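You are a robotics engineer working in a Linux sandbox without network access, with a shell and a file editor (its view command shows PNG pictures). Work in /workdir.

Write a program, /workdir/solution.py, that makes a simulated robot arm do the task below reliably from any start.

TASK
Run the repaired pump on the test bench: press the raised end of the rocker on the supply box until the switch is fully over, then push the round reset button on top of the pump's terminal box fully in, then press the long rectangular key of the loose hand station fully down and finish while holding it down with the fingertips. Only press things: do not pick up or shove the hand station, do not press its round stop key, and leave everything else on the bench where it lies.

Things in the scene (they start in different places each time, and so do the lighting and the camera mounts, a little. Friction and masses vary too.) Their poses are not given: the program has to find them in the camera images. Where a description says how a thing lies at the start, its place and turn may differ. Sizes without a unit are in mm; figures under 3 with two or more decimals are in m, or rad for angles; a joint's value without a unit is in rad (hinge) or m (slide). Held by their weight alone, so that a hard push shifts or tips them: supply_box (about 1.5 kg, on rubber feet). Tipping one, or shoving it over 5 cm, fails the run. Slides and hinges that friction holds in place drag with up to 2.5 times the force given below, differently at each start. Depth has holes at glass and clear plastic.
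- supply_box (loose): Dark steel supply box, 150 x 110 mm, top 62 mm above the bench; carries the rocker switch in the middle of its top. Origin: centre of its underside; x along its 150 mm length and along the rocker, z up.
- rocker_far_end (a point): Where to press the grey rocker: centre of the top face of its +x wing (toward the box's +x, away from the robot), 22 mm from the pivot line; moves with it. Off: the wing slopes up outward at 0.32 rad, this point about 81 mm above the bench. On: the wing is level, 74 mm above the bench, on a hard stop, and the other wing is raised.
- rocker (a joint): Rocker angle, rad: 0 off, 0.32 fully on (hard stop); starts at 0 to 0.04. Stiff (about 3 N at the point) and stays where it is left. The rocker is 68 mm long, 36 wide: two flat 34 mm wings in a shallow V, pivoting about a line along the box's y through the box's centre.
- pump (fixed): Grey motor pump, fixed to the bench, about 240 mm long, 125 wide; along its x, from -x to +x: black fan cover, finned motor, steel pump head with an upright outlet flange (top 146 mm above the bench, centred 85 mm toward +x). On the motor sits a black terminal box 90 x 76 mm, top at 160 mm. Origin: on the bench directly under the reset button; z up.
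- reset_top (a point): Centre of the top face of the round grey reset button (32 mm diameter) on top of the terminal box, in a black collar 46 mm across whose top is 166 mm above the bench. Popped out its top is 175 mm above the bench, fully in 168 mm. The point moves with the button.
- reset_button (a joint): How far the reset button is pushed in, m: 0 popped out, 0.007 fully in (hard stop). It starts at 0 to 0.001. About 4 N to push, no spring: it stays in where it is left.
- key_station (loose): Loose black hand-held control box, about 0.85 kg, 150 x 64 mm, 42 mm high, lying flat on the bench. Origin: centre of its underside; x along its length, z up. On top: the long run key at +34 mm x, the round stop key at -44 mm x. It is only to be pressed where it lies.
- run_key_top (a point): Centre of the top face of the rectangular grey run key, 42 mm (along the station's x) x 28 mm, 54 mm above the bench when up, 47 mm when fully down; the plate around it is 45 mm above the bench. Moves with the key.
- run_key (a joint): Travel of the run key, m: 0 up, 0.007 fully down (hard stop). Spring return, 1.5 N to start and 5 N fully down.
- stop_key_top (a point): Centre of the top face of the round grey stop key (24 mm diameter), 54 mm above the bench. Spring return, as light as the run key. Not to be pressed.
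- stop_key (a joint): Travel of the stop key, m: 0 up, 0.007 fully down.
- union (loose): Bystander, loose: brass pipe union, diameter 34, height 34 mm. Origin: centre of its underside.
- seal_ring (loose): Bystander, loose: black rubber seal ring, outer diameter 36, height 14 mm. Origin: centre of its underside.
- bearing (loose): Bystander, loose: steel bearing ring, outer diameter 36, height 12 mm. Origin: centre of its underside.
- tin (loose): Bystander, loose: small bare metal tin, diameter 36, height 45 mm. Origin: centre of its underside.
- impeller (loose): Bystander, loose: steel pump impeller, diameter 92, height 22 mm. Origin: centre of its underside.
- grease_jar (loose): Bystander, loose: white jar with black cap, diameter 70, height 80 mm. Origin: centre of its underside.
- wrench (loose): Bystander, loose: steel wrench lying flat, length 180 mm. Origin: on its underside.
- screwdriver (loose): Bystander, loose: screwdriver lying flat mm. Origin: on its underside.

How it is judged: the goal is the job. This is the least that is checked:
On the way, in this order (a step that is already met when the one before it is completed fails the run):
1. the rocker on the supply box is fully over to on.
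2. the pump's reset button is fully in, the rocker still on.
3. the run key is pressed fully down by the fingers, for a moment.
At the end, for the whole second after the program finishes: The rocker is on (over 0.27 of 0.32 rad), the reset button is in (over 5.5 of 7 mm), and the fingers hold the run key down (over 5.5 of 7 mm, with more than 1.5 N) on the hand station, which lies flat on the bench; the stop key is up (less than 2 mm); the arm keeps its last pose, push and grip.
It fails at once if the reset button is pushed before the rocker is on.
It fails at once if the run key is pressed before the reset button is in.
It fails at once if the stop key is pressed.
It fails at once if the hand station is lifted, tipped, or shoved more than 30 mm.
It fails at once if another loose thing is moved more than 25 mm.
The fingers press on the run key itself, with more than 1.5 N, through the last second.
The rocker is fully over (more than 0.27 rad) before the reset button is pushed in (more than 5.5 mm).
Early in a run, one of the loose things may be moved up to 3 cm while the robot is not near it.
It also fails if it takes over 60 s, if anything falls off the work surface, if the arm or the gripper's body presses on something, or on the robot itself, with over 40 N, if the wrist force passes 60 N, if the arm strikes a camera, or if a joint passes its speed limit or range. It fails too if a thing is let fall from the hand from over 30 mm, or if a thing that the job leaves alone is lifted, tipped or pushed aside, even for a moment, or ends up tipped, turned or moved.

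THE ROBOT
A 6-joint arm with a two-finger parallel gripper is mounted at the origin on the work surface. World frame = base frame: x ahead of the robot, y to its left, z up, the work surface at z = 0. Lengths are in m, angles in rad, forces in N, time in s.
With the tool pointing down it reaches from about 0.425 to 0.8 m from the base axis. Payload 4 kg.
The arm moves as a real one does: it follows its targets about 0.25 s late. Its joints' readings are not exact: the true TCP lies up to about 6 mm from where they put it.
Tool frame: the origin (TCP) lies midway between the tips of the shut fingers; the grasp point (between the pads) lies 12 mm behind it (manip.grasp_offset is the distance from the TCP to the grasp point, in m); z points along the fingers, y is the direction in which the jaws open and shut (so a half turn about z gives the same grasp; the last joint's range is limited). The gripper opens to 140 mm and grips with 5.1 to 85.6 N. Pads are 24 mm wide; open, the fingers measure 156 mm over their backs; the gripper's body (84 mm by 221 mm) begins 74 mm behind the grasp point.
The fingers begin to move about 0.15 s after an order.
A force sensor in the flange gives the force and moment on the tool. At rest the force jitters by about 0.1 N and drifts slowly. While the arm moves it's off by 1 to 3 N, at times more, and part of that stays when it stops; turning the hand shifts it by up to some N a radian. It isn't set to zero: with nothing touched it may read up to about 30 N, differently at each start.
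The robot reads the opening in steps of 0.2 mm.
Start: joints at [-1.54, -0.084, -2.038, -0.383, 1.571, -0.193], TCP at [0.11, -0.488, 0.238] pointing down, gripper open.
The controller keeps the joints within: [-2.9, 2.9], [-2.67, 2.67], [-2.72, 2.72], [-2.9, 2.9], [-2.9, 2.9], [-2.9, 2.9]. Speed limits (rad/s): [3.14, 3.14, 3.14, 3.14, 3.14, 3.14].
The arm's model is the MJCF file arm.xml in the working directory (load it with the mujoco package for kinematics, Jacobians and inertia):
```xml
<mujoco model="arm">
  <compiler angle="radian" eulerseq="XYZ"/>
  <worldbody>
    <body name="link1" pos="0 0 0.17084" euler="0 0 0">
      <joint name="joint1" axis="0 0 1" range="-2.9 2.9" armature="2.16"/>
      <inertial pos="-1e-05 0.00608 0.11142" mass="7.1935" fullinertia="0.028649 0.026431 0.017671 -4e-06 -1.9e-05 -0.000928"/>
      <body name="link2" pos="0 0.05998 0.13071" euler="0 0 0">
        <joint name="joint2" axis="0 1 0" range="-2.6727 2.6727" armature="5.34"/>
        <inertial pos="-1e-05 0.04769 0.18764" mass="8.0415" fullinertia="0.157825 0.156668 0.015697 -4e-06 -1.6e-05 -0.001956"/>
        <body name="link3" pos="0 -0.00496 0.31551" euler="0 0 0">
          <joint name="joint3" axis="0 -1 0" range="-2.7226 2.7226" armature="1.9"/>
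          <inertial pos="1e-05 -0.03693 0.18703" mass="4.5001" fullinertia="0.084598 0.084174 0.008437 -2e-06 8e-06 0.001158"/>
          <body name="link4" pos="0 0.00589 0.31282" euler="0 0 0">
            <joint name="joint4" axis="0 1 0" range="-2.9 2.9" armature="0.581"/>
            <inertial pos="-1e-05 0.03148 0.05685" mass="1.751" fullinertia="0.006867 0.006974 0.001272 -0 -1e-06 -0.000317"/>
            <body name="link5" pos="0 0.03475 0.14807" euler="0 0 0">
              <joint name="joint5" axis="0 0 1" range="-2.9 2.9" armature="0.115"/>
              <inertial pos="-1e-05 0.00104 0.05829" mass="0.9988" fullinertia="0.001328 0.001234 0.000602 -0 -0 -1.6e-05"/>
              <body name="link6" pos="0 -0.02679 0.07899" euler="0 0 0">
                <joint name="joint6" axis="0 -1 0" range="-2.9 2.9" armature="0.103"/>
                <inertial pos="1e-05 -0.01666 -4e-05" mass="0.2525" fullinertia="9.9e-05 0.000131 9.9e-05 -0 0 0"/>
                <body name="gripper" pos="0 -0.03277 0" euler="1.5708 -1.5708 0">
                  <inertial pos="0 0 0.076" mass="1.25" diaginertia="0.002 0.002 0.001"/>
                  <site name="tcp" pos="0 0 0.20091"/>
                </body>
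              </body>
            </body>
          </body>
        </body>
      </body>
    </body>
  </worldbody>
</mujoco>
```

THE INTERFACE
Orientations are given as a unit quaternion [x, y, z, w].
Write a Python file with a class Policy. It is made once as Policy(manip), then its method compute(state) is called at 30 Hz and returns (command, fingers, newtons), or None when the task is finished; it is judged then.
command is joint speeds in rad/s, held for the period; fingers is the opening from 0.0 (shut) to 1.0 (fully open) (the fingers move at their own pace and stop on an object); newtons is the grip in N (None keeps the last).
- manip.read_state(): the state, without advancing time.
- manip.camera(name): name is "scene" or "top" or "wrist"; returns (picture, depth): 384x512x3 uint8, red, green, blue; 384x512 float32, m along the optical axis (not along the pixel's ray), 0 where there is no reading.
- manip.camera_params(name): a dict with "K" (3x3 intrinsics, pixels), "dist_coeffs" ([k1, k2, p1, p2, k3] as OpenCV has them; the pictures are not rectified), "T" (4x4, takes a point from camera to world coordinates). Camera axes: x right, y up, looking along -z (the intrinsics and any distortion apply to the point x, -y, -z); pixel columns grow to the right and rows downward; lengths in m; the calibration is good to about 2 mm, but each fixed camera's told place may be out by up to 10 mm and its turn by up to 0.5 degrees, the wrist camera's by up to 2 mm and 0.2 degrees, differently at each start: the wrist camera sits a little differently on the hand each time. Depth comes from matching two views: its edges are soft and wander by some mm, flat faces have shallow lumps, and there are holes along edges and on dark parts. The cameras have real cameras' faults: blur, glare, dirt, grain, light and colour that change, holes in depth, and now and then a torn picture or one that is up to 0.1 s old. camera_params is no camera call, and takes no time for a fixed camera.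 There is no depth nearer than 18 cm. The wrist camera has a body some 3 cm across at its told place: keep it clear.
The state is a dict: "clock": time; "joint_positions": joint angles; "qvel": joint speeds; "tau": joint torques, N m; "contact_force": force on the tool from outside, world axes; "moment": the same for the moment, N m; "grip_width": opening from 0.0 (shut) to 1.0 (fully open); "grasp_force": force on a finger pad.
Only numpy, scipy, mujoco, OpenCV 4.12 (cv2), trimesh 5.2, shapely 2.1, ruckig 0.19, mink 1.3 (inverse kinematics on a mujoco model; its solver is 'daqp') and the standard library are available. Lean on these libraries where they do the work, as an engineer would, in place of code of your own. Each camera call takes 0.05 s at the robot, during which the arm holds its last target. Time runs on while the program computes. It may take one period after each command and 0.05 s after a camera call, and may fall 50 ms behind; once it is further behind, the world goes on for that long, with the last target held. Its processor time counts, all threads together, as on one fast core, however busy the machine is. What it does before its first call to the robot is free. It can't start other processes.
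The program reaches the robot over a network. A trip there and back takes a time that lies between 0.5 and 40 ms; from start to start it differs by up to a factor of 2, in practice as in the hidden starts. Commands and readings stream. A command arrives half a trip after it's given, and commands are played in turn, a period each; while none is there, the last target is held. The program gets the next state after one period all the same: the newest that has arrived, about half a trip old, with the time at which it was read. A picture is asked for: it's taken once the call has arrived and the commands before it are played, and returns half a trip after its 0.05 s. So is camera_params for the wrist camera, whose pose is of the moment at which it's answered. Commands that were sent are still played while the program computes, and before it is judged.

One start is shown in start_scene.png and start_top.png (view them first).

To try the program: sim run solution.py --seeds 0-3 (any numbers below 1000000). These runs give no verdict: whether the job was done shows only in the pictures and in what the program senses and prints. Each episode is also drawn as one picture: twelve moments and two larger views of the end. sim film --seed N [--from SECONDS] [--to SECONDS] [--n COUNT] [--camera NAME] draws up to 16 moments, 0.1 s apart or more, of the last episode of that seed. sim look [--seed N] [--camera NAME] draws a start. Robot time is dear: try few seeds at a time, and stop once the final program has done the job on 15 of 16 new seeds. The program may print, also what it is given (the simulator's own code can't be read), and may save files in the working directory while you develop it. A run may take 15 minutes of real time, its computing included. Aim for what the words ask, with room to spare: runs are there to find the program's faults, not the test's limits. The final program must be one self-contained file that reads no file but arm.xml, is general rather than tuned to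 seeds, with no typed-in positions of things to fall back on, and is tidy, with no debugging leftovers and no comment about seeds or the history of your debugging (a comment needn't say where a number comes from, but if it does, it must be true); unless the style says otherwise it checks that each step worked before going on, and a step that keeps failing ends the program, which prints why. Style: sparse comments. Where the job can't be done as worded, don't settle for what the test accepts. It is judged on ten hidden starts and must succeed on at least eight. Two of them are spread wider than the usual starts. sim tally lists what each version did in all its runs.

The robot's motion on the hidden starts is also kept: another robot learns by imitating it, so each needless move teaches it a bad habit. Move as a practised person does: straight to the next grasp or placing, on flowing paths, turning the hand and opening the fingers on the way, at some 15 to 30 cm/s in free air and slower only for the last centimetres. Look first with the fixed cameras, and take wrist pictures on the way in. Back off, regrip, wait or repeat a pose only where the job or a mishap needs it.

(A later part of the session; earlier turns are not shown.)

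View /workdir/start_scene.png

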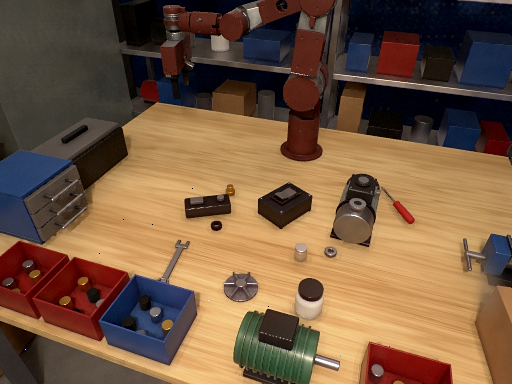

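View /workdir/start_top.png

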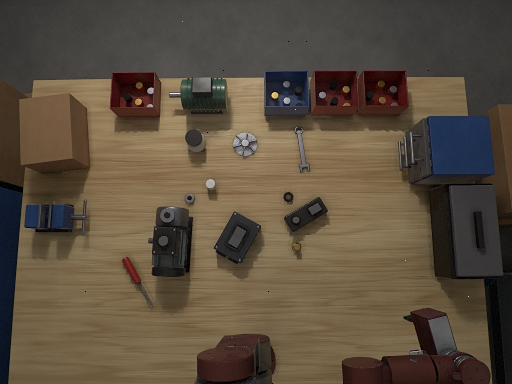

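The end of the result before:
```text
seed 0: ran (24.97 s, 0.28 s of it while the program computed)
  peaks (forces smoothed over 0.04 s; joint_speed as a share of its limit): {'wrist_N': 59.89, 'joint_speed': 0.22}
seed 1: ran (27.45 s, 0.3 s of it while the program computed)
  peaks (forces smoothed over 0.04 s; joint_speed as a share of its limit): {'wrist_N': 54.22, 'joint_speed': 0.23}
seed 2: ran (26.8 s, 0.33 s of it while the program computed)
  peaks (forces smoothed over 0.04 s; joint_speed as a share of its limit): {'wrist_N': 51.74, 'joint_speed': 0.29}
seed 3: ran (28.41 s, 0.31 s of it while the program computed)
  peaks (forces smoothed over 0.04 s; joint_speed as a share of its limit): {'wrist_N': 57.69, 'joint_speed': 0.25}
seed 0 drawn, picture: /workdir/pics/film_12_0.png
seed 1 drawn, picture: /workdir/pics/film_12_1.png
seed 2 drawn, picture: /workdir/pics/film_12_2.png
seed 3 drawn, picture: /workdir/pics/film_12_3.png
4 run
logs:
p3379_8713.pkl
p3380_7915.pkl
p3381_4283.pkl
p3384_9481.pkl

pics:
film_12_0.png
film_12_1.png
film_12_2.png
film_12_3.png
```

```bash
cd /workdir; cat > a.py <<'E'
import pickle,glob,numpy as np,mujoco,cv2
np.set_printoptions(precision=4,suppress=True,linewidth=200)
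m=mujoco.MjModel.from_xml_path('arm.xml');d=mujoco.MjData(m)
def fk(q):
    d.qpos[:]=q;mujoco.mj_kinematics(m,d);T=np.eye(4);T[:3,:3]=d.site_xmat[0].reshape(3,3);T[:3,3]=d.site_xpos[0];return T
if __name__=='__main__':
  fs=sorted(glob.glob('logs/p*.pkl'))
  log,pics,info=pickle.load(open(fs[0],'rb'))
  for i,(st,q,p,ph) in enumerate(log):
    if ph[:4]=='move' and i%5: continue
    if ph[:4]!='move' and i%2: continue
    print(f"{st['clock']:.3f} {ph:7s}",p*1000//.1/10,(fk(st['joint_positions'])[:3,3]-p)*1000//.1/10,st['contact_force'].round(1),round(st['grip_width'],2))
  for k,t0,st,im in pics: print(k,round(t0,3),round(st['clock'],3))
  rows=[]
  for k in range(3):
    a=[p[3][0][...,::-1] for p in pics if p[0]==k]
    rows.append(np.hstack([a[i] for i in (1,3,5,8)]))
  cv2.imwrite('w.png',np.vstack(rows))
E
python a.py; python -c "import matplotlib"
```

View /workdir/w.png

View /workdir/pics/film_12_0.png

```text
0.000 move0   [ 110.3 -482.9  233.4] [-0.1 -0.1 -0.9] [ 0.7 -5.3 -2.3] 1.0
0.533 move0   [ 118.1 -481.9  248.9] [ -7.9  -1.5 -15.5] [-0.2 -4.5 -2.9] 1.0
0.700 move0   [ 150.5 -476.1  267.4] [-37.2  -8.9 -23.8] [-0.3 -5.1 -4.3] 0.79
0.867 move0   [ 189.3 -466.3  278.5] [-56.7 -17.8 -16.7] [-0.4 -4.9 -2.7] 0.53
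1.033 move0   [ 228.2 -453.   285.5] [-62.7 -24.2  -9.6] [-0.  -5.9 -0.7] 0.26
1.200 move0   [ 266.2 -436.5  290.1] [-63.  -29.9  -3.4] [ 0.9 -4.6 -2.4] 0.03
1.367 move0   [ 302.8 -416.9  292.8] [-61.2 -35.    0.2] [ 2.  -3.9 -0.9] 0.0
1.533 move0   [ 337.8 -394.3  294.1] [-58.5 -39.9   3. ] [ 1.  -3.3 -1.8] 0.0
1.700 move0   [ 370.8 -368.9  294.1] [-55.2 -44.5   5.3] [ 0.8 -4.5 -2.7] 0.0
1.867 move0   [ 401.7 -341.1  293. ] [-51.5 -48.8   7.4] [ 1.6 -3.1  0.6] 0.0
2.033 move0   [ 430.3 -310.8  290.8] [-47.7 -52.3   8.9] [ 2.1 -2.5 -2.3] 0.0
2.200 move0   [ 456.4 -278.5  287.5] [-43.3 -55.9  10.7] [ 3.3 -2.1 -3.4] 0.0
2.367 move0   [ 479.8 -244.4  283. ] [-38.7 -59.   12.6] [ 3.1 -2.2 -1.8] 0.0
2.533 move0   [ 500.5 -208.6  277.4] [-33.9 -61.6  14.5] [ 1.9 -1.1 -1.9] 0.0
2.700 move0   [ 518.2 -171.6  270.5] [-28.8 -63.8  16.6] [ 2.4 -2.7 -1.3] 0.0
2.867 move0   [ 533.1 -133.6  262.2] [-23.3 -65.8  19.8] [ 2.6 -0.6 -2.1] 0.0
3.033 move0   [545.  -94.9 252.2] [-18.1 -66.8  22.3] [ 3.3 -1.5 -2.4] 0.0
3.200 move0   [553.9 -56.1 240.1] [-12.8 -67.2  25.4] [ 3.8 -0.8 -3.2] 0.0
3.500 move0   [559.9 -17.6 225.4] [ -2.6 -45.6  23.1] [ 2.1  0.2 -2.6] 0.0
3.733 move0   [563.1  19.8 207.3] [  1.1 -44.8  27. ] [ 2.8  0.5 -2.2] 0.0
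3.967 move0   [563.8  54.5 184.4] [  4.5 -42.   32.2] [ 1.8  0.8 -3.7] 0.0
4.200 move0   [562.8  82.9 155.3] [  6.8 -35.6  39.1] [ 1.9  0.8 -1.9] 0.0
4.433 move0   [561.8  97.2 127.5] [  6.9 -23.4  42. ] [ 1.5  0.2 -2.2] 0.0
4.667 move0   [561.4 101.1 108.1] [ 6.2 -9.2 33.7] [ 1.8  0.6 -3.4] 0.0
4.900 hover0  [561.4 101.3 100.9] [ 5.8 -2.  18.1] [ 1.2  1.2 -2.6] 0.0
4.967 hover0  [561.4 101.3 100.9] [ 5.9 -1.2 14.1] [ 1.5  0.1 -2.4] 0.0
5.033 hover0  [561.4 101.3 100.9] [ 6.2 -0.8 11.2] [ 1.7  0.9 -1.6] 0.0
5.100 hover0  [561.4 101.3 100.9] [ 6.  -0.5  8.8] [ 1.8  1.6 -2.5] 0.0
5.167 hover0  [561.4 101.3 100.9] [ 5.9 -0.4  7.4] [ 1.6  1.3 -1.9] 0.0
5.233 hover0  [561.4 101.3 100.9] [ 6.1 -0.3  6.8] [ 1.8  1.8 -1.6] 0.0
5.300 hover0  [561.4 101.3 100.9] [ 6.1 -0.2  6.4] [ 1.8  1.1 -1.6] 0.0
5.367 hover0  [561.4 101.3 100.9] [ 6.1 -0.1  6.1] [ 1.8  1.4 -1.3] 0.0
5.433 hover0  [561.4 101.3 100.9] [ 6.  -0.1  5.8] [ 1.9  1.  -1.6] 0.0
5.500 hover0  [561.4 101.3 100.9] [ 5.9 -0.1  5.7] [ 1.7  0.9 -1.5] 0.0
5.567 press0  [561.4 101.3 100.6] [5.9 0.  5.9] [ 1.9  1.4 -1.2] 0.0
5.700 press0  [561.4 101.3  99.8] [5.8 0.  6.6] [ 1.6  1.1 -1.7] 0.0
5.767 press0  [561.4 101.3  99. ] [5.8 0.  7.3] [ 1.2  1.2 -1.6] 0.0
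5.833 press0  [561.4 101.3  98.2] [5.9 0.  7.9] [ 1.5  1.  -1.4] 0.0
5.900 press0  [561.4 101.3  97.4] [5.9 0.  8.2] [ 1.3  1.3 -1.6] 0.0
5.967 press0  [561.4 101.3  96.6] [5.8 0.  8.3] [ 0.8  1.3 -1.7] 0.0
6.033 press0  [561.4 101.3  95.8] [5.8 0.  8.3] [ 1.2  0.6 -1.4] 0.0
6.100 press0  [561.4 101.3  95. ] [5.8 0.  8.4] [ 1.4  1.3 -1.5] 0.0
6.167 press0  [561.4 101.3  94.2] [5.8 0.  8.4] [ 1.3  0.7 -2. ] 0.0
6.233 press0  [561.4 101.3  93.4] [5.8 0.  8.5] [ 1.3  1.5 -2.1] 0.0
6.300 press0  [561.4 101.3  92.6] [5.8 0.  8.5] [ 1.3  1.1 -2.2] 0.0
6.367 press0  [561.4 101.3  91.8] [5.8 0.  8.5] [ 1.   0.9 -2.4] 0.0
6.433 press0  [561.4 101.3  91. ] [5.8 0.  8.5] [ 1.6  1.7 -1.7] 0.0
6.500 press0  [561.4 101.3  90.2] [5.8 0.  8.5] [ 1.7  0.8 -2.1] 0.0
6.567 press0  [561.4 101.3  89.4] [5.8 0.  8.5] [ 1.9  1.5 -2. ] 0.0
6.633 press0  [561.4 101.3  88.6] [5.8 0.  8.5] [ 2.1  1.2 -1.9] 0.0
6.700 press0  [561.4 101.3  87.8] [5.8 0.  8.5] [ 1.4  0.7 -1.7] 0.0
6.767 press0  [561.4 101.3  87. ] [5.8 0.  8.5] [ 1.7  0.8 -1.6] 0.0
6.833 press0  [561.4 101.3  86.2] [5.8 0.  8.5] [ 1.7  1.3 -2.3] 0.0
6.900 press0  [561.4 101.3  85.4] [5.8 0.  8.5] [ 1.8  1.2 -2.1] 0.0
6.967 press0  [561.4 101.3  84.6] [5.9 0.  8.5] [ 2.   1.3 -1.4] 0.0
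7.033 press0  [561.4 101.3  83.8] [5.9 0.  8.5] [ 2.3  1.1 -2. ] 0.0
7.100 press0  [561.4 101.3  83. ] [5.9 0.  8.5] [ 1.8  0.9 -1.9] 0.0
7.167 press0  [561.4 101.3  82.2] [5.9 0.  8.5] [ 1.5  1.  -2.1] 0.0
7.233 press0  [561.4 101.3  81.4] [5.9 0.  8.5] [ 1.7  0.6 -2. ] 0.0
7.300 press0  [561.4 101.3  80.6] [5.9 0.  8.4] [ 1.3  0.5 -2.3] 0.0
7.367 press0  [561.4 101.3  79.8] [5.9 0.  8.4] [ 1.2  0.7 -1.4] 0.0
7.433 press0  [561.4 101.3  79. ] [5.9 0.  8.4] [ 1.7  1.  -1.5] 0.0
7.500 press0  [561.4 101.3  78.2] [5.9 0.  8.4] [ 1.3  1.1 -1.4] 0.0
7.567 press0  [561.4 101.3  77.4] [5.9 0.  8.4] [ 1.   1.  -1.8] 0.0
7.633 press0  [561.4 101.3  76.6] [5.9 0.  8.4] [ 1.6  1.2 -1.9] 0.0
7.700 press0  [561.4 101.3  75.8] [5.9 0.  8.4] [ 1.9  0.7 -1.7] 0.0
7.767 press0  [561.4 101.3  75. ] [5.9 0.  8.4] [ 1.9  0.8 -1.3] 0.0
7.833 press0  [561.4 101.3  74.2] [5.9 0.  8.4] [ 1.5  1.1 -1.5] 0.0
7.900 press0  [561.4 101.3  73.4] [5.9 0.  8.4] [ 1.8  0.9 -1.7] 0.0
7.967 press0  [561.4 101.3  72.6] [5.9 0.  8.4] [ 2.4  0.7 -1.6] 0.0
8.033 press0  [561.4 101.3  71.8] [5.9 0.  8.4] [ 1.9  0.8 -1.6] 0.0
8.100 press0  [561.4 101.3  71. ] [6.2 0.  8.7] [-0.9  0.6  2.3] 0.0
8.167 press0  [561.4 101.3  70.2] [6.3 0.1 8.9] [-0.3  1.1  2.3] 0.0
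8.233 press0  [561.4 101.3  69.4] [6.5 0.2 9.1] [-0.1  1.9  2.2] 0.0
8.300 press0  [561.4 101.3  68.6] [6.6 0.4 9.2] [0.2 1.9 3.2] 0.0
8.367 press0  [561.4 101.3  67.8] [6.8 0.5 9.3] [0.7 2.1 3.5] 0.0
8.433 press0  [561.4 101.3  67. ] [6.9 0.7 9.4] [1.9 3.1 3. ] 0.0
8.500 press0  [561.4 101.3  66.2] [7.  0.8 9.5] [3.  3.3 3.5] 0.0
8.567 press0  [561.4 101.3  65.4] [7.1 0.9 9.6] [2.7 3.7 3.4] 0.0
8.633 press0  [561.4 101.3  64.6] [7.3 1.  9.7] [3.  4.3 3.8] 0.0
8.700 press0  [561.4 101.3  63.8] [7.4 1.1 9.8] [3.4 4.2 3.5] 0.0
8.767 press0  [561.4 101.3  63. ] [7.5 1.2 9.9] [4.2 4.4 3.6] 0.0
8.833 press0  [561.4 101.3  62.2] [ 7.6  1.3 10. ] [4.  4.6 3.9] 0.0
8.900 press0  [561.4 101.3  61.4] [ 7.7  1.5 10.1] [4.  4.8 4.2] 0.0
8.967 press0  [561.4 101.3  60.6] [ 7.8  1.5 10.2] [3.1 4.8 5.3] 0.0
9.033 hold0   [561.4 101.3  60.2] [ 8.   1.5 10.3] [-1.8  4.1 11.2] 0.0
9.100 hold0   [561.4 101.3  60.2] [ 8.2  1.5 10. ] [-8.4  3.7 18.7] 0.0
9.167 hold0   [561.4 101.3  60.2] [8.4 1.5 9.8] [-14.    2.8  25.4] 0.0
9.233 hold0   [561.4 101.3  60.2] [8.5 1.5 9.7] [-17.5   3.   29.9] 0.0
9.300 hold0   [561.4 101.3  60.2] [8.6 1.5 9.6] [-19.9   2.9  32.4] 0.0
9.367 hold0   [561.4 101.3  60.2] [8.6 1.5 9.6] [-21.2   2.5  33.8] 0.0
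9.433 hold0   [561.4 101.3  60.2] [8.6 1.5 9.6] [-22.    2.7  34.5] 0.0
9.500 hold0   [561.4 101.3  60.2] [8.7 1.5 9.6] [-22.5   2.7  34.9] 0.0
9.567 hold0   [561.4 101.3  60.2] [8.7 1.5 9.5] [-22.7   2.2  35.3] 0.0
9.633 hold0   [561.4 101.3  60.2] [8.7 1.5 9.5] [-22.7   2.7  35.2] 0.0
9.800 move1   [561.4 101.2  69. ] [8.7 1.6 0.6] [-23.3   2.4  35.7] 0.0
9.967 move1   [561.7  98.  100. ] [  7.3   4.7 -29.4] [5.5 4.9 2.5] 0.0
10.133 move1   [562.7  87.  140. ] [  1.3  13.1 -57.4] [ 2.4  1.2 -3.2] 0.0
10.300 move1   [563.9  67.7 176.9] [  2.5  25.9 -59.9] [ 3.5  0.5 -2.7] 0.0
10.467 move1   [564.5  41.  208.8] [  3.5  38.6 -54.7] [ 2.1  1.2 -2.4] 0.0
10.633 move1   [563.6   8.6 234.9] [  5.3  49.3 -46.1] [ 2.2  1.1 -3.2] 0.0
10.800 move1   [560.2 -27.6 255.2] [  8.3  57.1 -36.4] [ 1.1  2.3 -2.7] 0.0
10.967 move1   [554.1 -66.  269.9] [ 12.4  62.2 -26.8] [ 2.4  1.3 -0.4] 0.0
11.133 move1   [ 544.8 -105.5  279.2] [ 17.   64.8 -17.5] [ 2.1  0.8 -2.3] 0.0
11.367 move1   [ 532.4 -145.   283.4] [18.9 51.8 -4.9] [ 3.1 -1.1 -0.7] 0.0
11.600 move1   [ 517.  -183.7  282.1] [21.8 48.6  2.8] [ 1.  -1.2 -2.3] 0.0
11.833 move1   [ 499.  -220.4  274.5] [25.  46.  11.2] [ 2.4 -2.2 -1. ] 0.0
12.067 move1   [ 479.7 -253.6  258.7] [27.  41.7 21.1] [ 2.7 -1.9 -3. ] 0.0
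12.367 move1   [ 463.9 -277.1  234.4] [22.2 24.9 32. ] [ 2.3 -2.3 -1.4] 0.0
12.600 move1   [ 457.2 -286.4  211.1] [13.9 10.6 33.1] [ 2.3 -1.8 -0.7] 0.0
12.767 move1   [ 456. -288.  197.] [ 8.3  3.  30.6] [ 1.6 -2.8 -0.8] 0.0
12.967 hover1  [ 455.9 -288.1  194.9] [ 4.3 -1.6 14.9] [ 2.5 -1.8 -2.2] 0.0
13.033 hover1  [ 455.9 -288.1  194.9] [ 4.3 -2.5 12.1] [ 2.4 -2.3 -1.3] 0.0
13.100 hover1  [ 455.9 -288.1  194.9] [ 4.1 -2.9  9.7] [ 2.3 -1.8 -2.1] 0.0
13.167 hover1  [ 455.9 -288.1  194.9] [ 4.  -3.1  8.1] [ 2.2 -1.7 -1.7] 0.0
13.233 hover1  [ 455.9 -288.1  194.9] [ 4.  -3.3  7.3] [ 2.4 -2.1 -1.8] 0.0
13.300 hover1  [ 455.9 -288.1  194.9] [ 4.  -3.4  6.9] [ 2.4 -1.6 -1.5] 0.0
13.367 hover1  [ 455.9 -288.1  194.9] [ 4.  -3.5  6.6] [ 2.8 -1.9 -1.4] 0.0
13.433 hover1  [ 455.9 -288.1  194.9] [ 3.9 -3.5  6.3] [ 2.5 -1.8 -1.6] 0.0
13.500 hover1  [ 455.9 -288.1  194.9] [ 3.9 -3.5  6.2] [ 2.4 -1.9 -1.5] 0.0
13.567 hover1  [ 455.9 -288.1  194.9] [ 3.8 -3.5  6. ] [ 2.7 -2.  -1.5] 0.0
13.700 press1  [ 455.9 -288.1  194.1] [ 3.8 -3.5  6.7] [ 2.5 -1.9 -1.9] 0.0
13.767 press1  [ 455.9 -288.1  193.3] [ 3.8 -3.5  7.4] [ 2.7 -1.7 -1.8] 0.0
13.833 press1  [ 455.9 -288.1  192.5] [ 3.8 -3.6  8.2] [ 2.9 -2.  -1.8] 0.0
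13.900 press1  [ 455.9 -288.1  191.7] [ 3.8 -3.6  8.6] [ 2.5 -1.6 -1.8] 0.0
13.967 press1  [ 455.9 -288.1  190.9] [ 3.8 -3.6  8.8] [ 2.2 -1.7 -2.1] 0.0
14.033 press1  [ 455.9 -288.1  190.1] [ 3.7 -3.5  8.8] [ 2.6 -1.7 -2. ] 0.0
14.100 press1  [ 455.9 -288.1  189.3] [ 3.7 -3.5  8.9] [ 2.2 -1.6 -1.7] 0.0
14.167 press1  [ 455.9 -288.1  188.5] [ 3.7 -3.5  9. ] [ 2.8 -2.  -1.3] 0.0
14.233 press1  [ 455.9 -288.1  187.7] [ 3.7 -3.6  9. ] [ 2.7 -1.9 -1.5] 0.0
14.300 press1  [ 455.9 -288.1  186.9] [ 3.7 -3.6  9. ] [ 2.5 -2.  -1.9] 0.0
14.367 press1  [ 455.9 -288.1  186.1] [ 3.8 -3.6  9. ] [ 2.  -2.  -1.9] 0.0
14.433 press1  [ 455.9 -288.1  185.3] [ 3.8 -3.6  9. ] [ 2.2 -1.9 -2.4] 0.0
14.500 press1  [ 455.9 -288.1  184.5] [ 3.8 -3.6  9. ] [ 1.9 -1.5 -2.5] 0.0
14.567 press1  [ 455.9 -288.1  183.7] [ 3.8 -3.6  9. ] [ 1.9 -1.9 -2.1] 0.0
14.633 press1  [ 455.9 -288.1  182.9] [ 3.8 -3.6  9. ] [ 2.7 -2.1 -2.1] 0.0
14.700 press1  [ 455.9 -288.1  182.1] [ 3.8 -3.6  9. ] [ 2.9 -1.8 -1.9] 0.0
14.767 press1  [ 455.9 -288.1  181.3] [ 3.8 -3.6  9. ] [ 2.7 -1.9 -2. ] 0.0
14.833 press1  [ 455.9 -288.1  180.5] [ 3.8 -3.6  9. ] [ 2.6 -1.8 -1.8] 0.0
14.900 press1  [ 455.9 -288.1  179.7] [ 3.8 -3.6  9. ] [ 2.4 -1.7 -2. ] 0.0
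14.967 press1  [ 455.9 -288.1  178.9] [ 3.8 -3.6  9. ] [ 2.2 -2.  -1.8] 0.0
15.033 press1  [ 455.9 -288.1  178.1] [ 3.8 -3.6  9. ] [ 2.4 -2.5 -1.8] 0.0
15.100 press1  [ 455.9 -288.1  177.3] [ 3.8 -3.6  9. ] [ 2.3 -3.  -1.6] 0.0
15.167 press1  [ 455.9 -288.1  176.5] [ 3.8 -3.6  9. ] [ 2.1 -2.5 -1.8] 0.0
15.233 press1  [ 455.9 -288.1  175.7] [ 3.8 -3.6  9. ] [ 2.1 -2.1 -2. ] 0.0
15.300 press1  [ 455.9 -288.1  174.9] [ 3.8 -3.6  9. ] [ 2.  -1.9 -2.5] 0.0
15.367 press1  [ 455.9 -288.1  174.1] [ 3.8 -3.7  9. ] [ 2.7 -2.6 -1.7] 0.0
15.433 press1  [ 455.9 -288.1  173.3] [ 3.8 -3.7  9. ] [ 2.6 -2.4 -1.4] 0.0
15.500 press1  [ 455.9 -288.1  172.5] [ 3.9 -3.7  9. ] [ 2.8 -2.4 -2.1] 0.0
15.567 press1  [ 455.9 -288.1  171.7] [ 3.9 -3.7  9. ] [ 2.3 -2.2 -2.3] 0.0
15.633 press1  [ 455.9 -288.1  170.9] [ 3.9 -3.7  9. ] [ 2.2 -2.5 -2.5] 0.0
15.700 press1  [ 455.9 -288.1  170.1] [ 3.9 -3.7  9. ] [ 2.1 -2.7 -2.4] 0.0
15.767 press1  [ 455.9 -288.1  169.3] [ 3.9 -3.7  9. ] [ 2.4 -1.6 -2.4] 0.0
15.833 press1  [ 455.9 -288.1  168.5] [ 3.9 -3.7  9. ] [ 2.2 -2.1 -2.1] 0.0
15.900 press1  [ 455.9 -288.1  167.7] [ 3.9 -3.7  9. ] [ 2.1 -2.  -2.4] 0.0
15.967 press1  [ 455.9 -288.1  166.9] [ 3.9 -3.7  9. ] [ 1.9 -2.  -1.8] 0.0
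16.033 press1  [ 455.9 -288.1  166.1] [ 3.9 -3.7  9. ] [ 1.3 -2.4 -1.9] 0.0
16.100 press1  [ 455.9 -288.1  165.3] [ 3.9 -3.7  9. ] [ 2.1 -2.5 -1.7] 0.0
16.167 press1  [ 455.9 -288.1  164.5] [ 3.9 -3.7  8.9] [ 2.2 -2.  -1.6] 0.0
16.233 press1  [ 455.9 -288.1  163.7] [ 3.9 -3.7  8.9] [ 2.1 -2.1 -1.8] 0.0
16.300 press1  [ 455.9 -288.1  162.9] [ 3.9 -3.7  8.9] [ 2.2 -1.7 -1.9] 0.0
16.367 press1  [ 455.9 -288.1  162.1] [ 3.9 -3.7  9. ] [ 0.9 -1.3  1.2] 0.0
16.433 press1  [ 455.9 -288.1  161.3] [ 4.2 -3.9  9.7] [-3.1  2.3  6.2] 0.0
16.500 press1  [ 455.9 -288.1  160.5] [ 4.2 -3.9  9.8] [-3.5  2.5  6. ] 0.0
16.567 press1  [ 455.9 -288.1  159.7] [ 4.2 -3.9  9.8] [-3.6  2.6  5.9] 0.0
16.633 press1  [ 455.9 -288.1  158.9] [ 4.2 -3.9  9.8] [-3.2  2.9  6. ] 0.0
16.700 press1  [ 455.9 -288.1  158.1] [ 4.2 -3.9  9.8] [-3.7  2.6  6.2] 0.0
16.767 press1  [ 455.9 -288.1  157.3] [ 4.2 -3.9  9.7] [-3.5  2.5  6.2] 0.0
16.833 press1  [ 455.9 -288.1  156.5] [ 4.2 -3.9  9.7] [-3.5  2.7  5.6] 0.0
16.900 press1  [ 455.9 -288.1  155.7] [ 4.2 -3.9  9.7] [-3.1  2.7  5.9] 0.0
16.967 press1  [ 455.9 -288.1  154.9] [ 4.2 -3.9  9.7] [-3.6  2.4  6.4] 0.0
17.033 hold1   [ 455.9 -288.1  154.9] [ 4.3 -4.   9.4] [-6.2  4.6  9.8] 0.0
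17.100 hold1   [ 455.9 -288.1  154.9] [ 4.5 -4.1  9.2] [-14.4  12.1  20.2] 0.0
17.167 hold1   [ 455.9 -288.1  154.9] [ 4.5 -4.2  9.1] [-20.   16.2  27.2] 0.0
17.233 hold1   [ 455.9 -288.1  154.9] [ 4.5 -4.2  9.1] [-22.9  19.   31.2] 0.0
17.300 hold1   [ 455.9 -288.1  154.9] [ 4.6 -4.2  9. ] [-25.3  21.1  33.3] 0.0
17.367 hold1   [ 455.9 -288.1  154.9] [ 4.6 -4.2  9. ] [-25.7  21.5  34.4] 0.0
17.433 hold1   [ 455.9 -288.1  154.9] [ 4.6 -4.2  9. ] [-26.6  22.3  35.5] 0.0
17.500 hold1   [ 455.9 -288.1  154.9] [ 4.6 -4.2  9. ] [-26.8  22.6  35.6] 0.0
17.567 hold1   [ 455.9 -288.1  154.9] [ 4.6 -4.2  9. ] [-27.1  22.7  36.2] 0.0
17.633 hold1   [ 455.9 -288.1  154.9] [ 4.6 -4.2  9. ] [-27.2  23.   36.1] 0.0
17.733 move2   [ 456.  -287.9  160.3] [ 4.5 -4.4  3.6] [-27.3  22.9  36.3] 0.0
17.900 move2   [ 459.5 -282.7  186.1] [  0.8  -9.4 -21.9] [-6.1  5.9 12. ] 0.0
18.067 move2   [ 472.4 -261.8  218.9] [-12.6 -27.1 -45. ] [ 2.6 -1.7 -3. ] 0.0
18.233 move2   [ 488.8 -231.5  242.2] [-20.2 -46.4 -39.7] [ 2.  -2.4 -1.7] 0.0
18.400 move2   [ 504.9 -196.6  258. ] [-22.3 -58.1 -28.3] [ 3.6 -3.1 -2.4] 0.0
18.567 move2   [ 519.  -158.8  268.4] [-20.8 -64.6 -18.2] [ 1.1 -2.8 -1.3] 0.0
18.733 move2   [ 530.5 -119.3  274.6] [-17.2 -68.4 -10.1] [ 1.8 -2.9 -1.5] 0.0
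18.900 move2   [539.  -78.6 277.3] [-12.5 -70.6  -3.5] [ 2.7 -2.2 -1. ] 0.0
19.067 move2   [544.5 -37.3 276.8] [ -7.4 -71.8   2.3] [ 1.6 -1.6 -2.6] 0.0
19.233 move2   [546.7   4.1 273.3] [ -1.9 -72.1   8.4] [ 3.6 -1.7 -2. ] 0.0
19.400 move2   [545.8  45.2 266.6] [  3.3 -71.6  13.8] [ 3.1 -1.6 -2.6] 0.0
19.567 move2   [542.   85.4 256.5] [  9.  -70.3  20. ] [ 2.2 -0.1 -2.7] 0.0
19.733 move2   [535.4 124.1 242.6] [ 14.  -67.9  26.1] [ 1.6 -0.4 -1.7] 0.0
19.967 move2   [526.5 160.5 224.3] [ 16.8 -55.4  30. ] [ 2.1  0.3 -1.7] 0.0
20.200 move2   [516.3 193.3 200.8] [ 19.3 -48.9  36.8] [ 1.4  1.5 -0.9] 0.0
20.433 move2   [505.9 220.8 171.4] [ 20.3 -41.2  44.9] [ 2.3  1.3 -3. ] 0.0
20.733 move2   [497.4 240.4 136.2] [ 16.3 -23.   45.2] [ 1.3  2.4 -1.5] 0.0
20.967 move2   [493.2 249.4 104.6] [ 12.3 -13.   45.4] [ 0.5  1.5 -3.3] 0.0
21.192 move2   [492.1 251.8  83.2] [ 8.7 -4.2 36.1] [ 0.4  2.2 -3.9] 0.0
21.417 move2   [492.  252.   73.9] [ 7.   0.2 21.1] [ 1.1  2.4 -2. ] 0.0
21.483 hover2  [492.  252.   73.9] [ 6.3  0.6 15.6] [ 0.5  2.  -3.1] 0.0
21.550 hover2  [492.  252.   73.9] [ 6.4  1.1 12.1] [ 0.9  2.6 -1.8] 0.0
21.617 hover2  [492.  252.   73.9] [6.3 1.3 9.4] [ 0.4  1.7 -2.2] 0.0
21.683 hover2  [492.  252.   73.9] [6.1 1.5 7.7] [ 0.9  1.8 -1.6] 0.0
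21.750 hover2  [492.  252.   73.9] [6.1 1.6 6.8] [ 0.8  1.8 -1.9] 0.0
21.817 hover2  [492.  252.   73.9] [6.2 1.7 6.3] [ 1.3  2.1 -1.5] 0.0
21.883 hover2  [492.  252.   73.9] [6.1 1.8 6. ] [ 0.9  2.1 -1.8] 0.0
21.950 hover2  [492.  252.   73.9] [6.  1.8 5.7] [ 0.8  1.9 -2. ] 0.0
22.017 hover2  [492.  252.   73.9] [6.  1.8 5.5] [ 0.6  2.  -2.2] 0.0
22.083 hover2  [492.  252.   73.9] [5.9 1.8 5.3] [ 0.8  2.1 -2. ] 0.0
22.208 press2  [492.  252.   73.1] [5.8 1.7 6. ] [ 0.9  1.9 -2. ] 0.0
22.275 press2  [492.  252.   72.4] [5.8 1.7 6.7] [ 1.1  1.6 -1.7] 0.0
22.342 press2  [492.  252.   71.6] [5.8 1.8 7.4] [ 0.9  1.9 -1.7] 0.0
22.408 press2  [492.  252.   70.8] [5.8 1.8 7.8] [ 0.7  2.  -1.8] 0.0
22.475 press2  [492. 252.  70.] [5.8 1.7 8. ] [ 1.1  2.1 -1.8] 0.0
22.542 press2  [492.  252.   69.2] [5.7 1.7 8.1] [ 0.8  2.2 -1.4] 0.0
22.608 press2  [492.  252.   68.4] [5.7 1.7 8.1] [ 0.8  2.1 -1.4] 0.0
22.675 press2  [492.  252.   67.6] [5.7 1.7 8.2] [ 0.9  2.1 -1.4] 0.0
22.742 press2  [492.  252.   66.8] [5.7 1.7 8.2] [ 0.9  1.7 -1.9] 0.0
22.808 press2  [492. 252.  66.] [5.7 1.7 8.2] [ 1.2  2.2 -1.6] 0.0
22.875 press2  [492.  252.   65.2] [5.7 1.7 8.2] [ 1.2  2.3 -1.4] 0.0
22.942 press2  [492.  252.   64.4] [5.7 1.7 8.2] [ 1.2  2.6 -1.5] 0.0
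23.008 press2  [492.  252.   63.6] [5.7 1.7 8.2] [ 0.9  2.3 -1.3] 0.0
23.075 press2  [492.  252.   62.8] [5.8 1.7 8.2] [ 0.6  2.9 -1.4] 0.0
23.142 press2  [492. 252.  62.] [5.8 1.7 8.2] [ 0.7  2.3 -1.6] 0.0
23.208 press2  [492.  252.   61.2] [5.8 1.7 8.2] [ 1.2  2.3 -1.7] 0.0
23.275 press2  [492.  252.   60.4] [5.8 1.7 8.2] [ 0.8  2.1 -1.6] 0.0
23.342 press2  [492.  252.   59.6] [5.8 1.7 8.2] [ 0.3  1.9 -1.7] 0.0
23.408 press2  [492.  252.   58.8] [5.8 1.7 8.2] [ 0.8  1.8 -1.6] 0.0
23.475 press2  [492. 252.  58.] [5.8 1.7 8.2] [ 1.   2.  -1.9] 0.0
23.542 press2  [492.  252.   57.2] [5.8 1.7 8.2] [ 0.9  2.4 -1.8] 0.0
23.608 press2  [492.  252.   56.4] [5.8 1.7 8.2] [ 0.9  2.1 -1.9] 0.0
23.675 press2  [492.  252.   55.6] [5.8 1.7 8.2] [ 0.7  1.8 -1.7] 0.0
23.742 press2  [492.  252.   54.8] [5.8 1.7 8.2] [ 0.8  1.7 -2. ] 0.0
23.808 press2  [492. 252.  54.] [5.8 1.7 8.2] [ 1.1  1.5 -1.8] 0.0
23.875 press2  [492.  252.   53.2] [5.8 1.7 8.2] [ 1.1  2.  -1.7] 0.0
23.942 press2  [492.  252.   52.4] [5.8 1.7 8.2] [ 1.6  2.  -2.1] 0.0
24.008 press2  [492.  252.   51.6] [5.8 1.7 8.2] [ 0.9  2.3 -1.8] 0.0
24.075 press2  [492.  252.   50.8] [5.8 1.7 8.2] [ 0.6  1.8 -2.1] 0.0
24.142 press2  [492. 252.  50.] [5.8 1.7 8.1] [ 0.5  2.3 -2.1] 0.0
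24.208 press2  [492.  252.   49.2] [5.8 1.8 8.1] [ 0.6  1.8 -1.7] 0.0
24.275 press2  [492.  252.   48.4] [5.8 1.8 8.1] [ 0.8  1.9 -1.2] 0.0
24.342 press2  [492.  252.   47.6] [5.8 1.8 8.1] [ 0.9  1.5 -1.7] 0.0
24.408 press2  [492.  252.   46.8] [5.8 1.7 8.1] [ 0.7  2.2 -2.2] 0.0
24.475 press2  [492. 252.  46.] [5.9 1.7 8.1] [ 0.8  1.8 -2.2] 0.0
24.542 press2  [492.  252.   45.2] [5.9 1.7 8.1] [ 1.1  1.8 -2.3] 0.0
24.608 press2  [492.  252.   44.4] [5.9 1.7 8.1] [ 1.3  2.  -1.7] 0.0
24.675 press2  [492.  252.   43.6] [5.9 1.7 8.1] [ 1.   2.2 -2.2] 0.0
24.742 press2  [492.  252.   42.8] [5.9 1.7 8.1] [ 1.3  2.2 -1.9] 0.0
24.808 press2  [492. 252.  42.] [5.9 1.8 8.2] [ 0.   1.7 -0.1] 0.0
24.875 press2  [492.  252.   41.2] [5.9 1.8 8.2] [-0.5  1.2  0.1] 0.0
24.942 press2  [492.  252.   40.4] [5.9 1.8 8.2] [-0.5  1.4  0.2] 0.0
25.008 press2  [492.  252.   39.6] [5.9 1.8 8.2] [-0.4  0.9  0.8] 0.0
25.075 press2  [492.  252.   38.8] [5.9 1.8 8.2] [-1.   1.   1.4] 0.0
25.142 press2  [492. 252.  38.] [5.9 1.8 8.2] [-1.1  1.1  2. ] 0.0
25.208 press2  [492.  252.   37.2] [5.9 1.8 8.2] [-1.9  1.   2.6] 0.0
25.275 press2  [492.  252.   36.4] [5.9 1.8 8.2] [-2.1  1.   2.9] 0.0
25.342 press2  [492.  252.   35.6] [5.9 1.8 8.2] [-2.6  0.9  2.9] 0.0
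25.408 press2  [492.  252.   34.8] [6.3 1.8 8.6] [-3.6 -0.2  5.9] 0.0
25.475 hold2   [492.  252.   34.4] [6.9 1.9 8.9] [-5.4 -0.2 11. ] 0.0
25.542 hold2   [492.  252.   34.4] [7.5 2.1 8.8] [-5.8 -1.1 13.3] 0.0
25.608 hold2   [492.  252.   34.4] [8.  2.2 8.7] [-6.3 -1.  16.8] 0.0
25.675 hold2   [492.  252.   34.4] [8.5 2.3 8.7] [-6.9 -1.5 18.2] 0.0
25.742 hold2   [492.  252.   34.4] [8.7 2.4 8.7] [-7.3 -1.8 19.5] 0.0
25.808 hold2   [492.  252.   34.4] [8.9 2.4 8.7] [-7.6 -1.3 20.2] 0.0
25.875 hold2   [492.  252.   34.4] [9.  2.5 8.7] [-7.3 -1.2 20.5] 0.0
25.942 hold2   [492.  252.   34.4] [9.1 2.5 8.7] [-7.5 -1.5 20.9] 0.0
26.008 hold2   [492.  252.   34.4] [9.1 2.5 8.7] [-7.5 -1.3 20.5] 0.0
26.075 hold2   [492.  252.   34.4] [9.1 2.5 8.7] [-7.4 -1.7 20.8] 0.0
0 3.2 3.267
0 3.4 3.467
0 3.633 3.7
0 3.867 3.933
0 4.067 4.133
0 4.233 4.3
0 4.467 4.533
0 4.733 4.8
0 5.567 5.567
1 11.2 11.267
1 11.433 11.5
1 11.667 11.733
1 11.9 11.967
1 12.067 12.133
1 12.267 12.333
1 12.5 12.567
1 12.767 12.833
1 13.6 13.6
2 19.733 19.8
2 19.967 20.033
2 20.2 20.267
2 20.433 20.5
2 20.6 20.667
2 20.8 20.867
2 21.033 21.092
2 21.292 21.35
2 22.117 22.117
Traceback (most recent call last):
  File "<string>", line 1, in <module>
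    import matplotlib
ModuleNotFoundError: No module named 'matplotlib'
```

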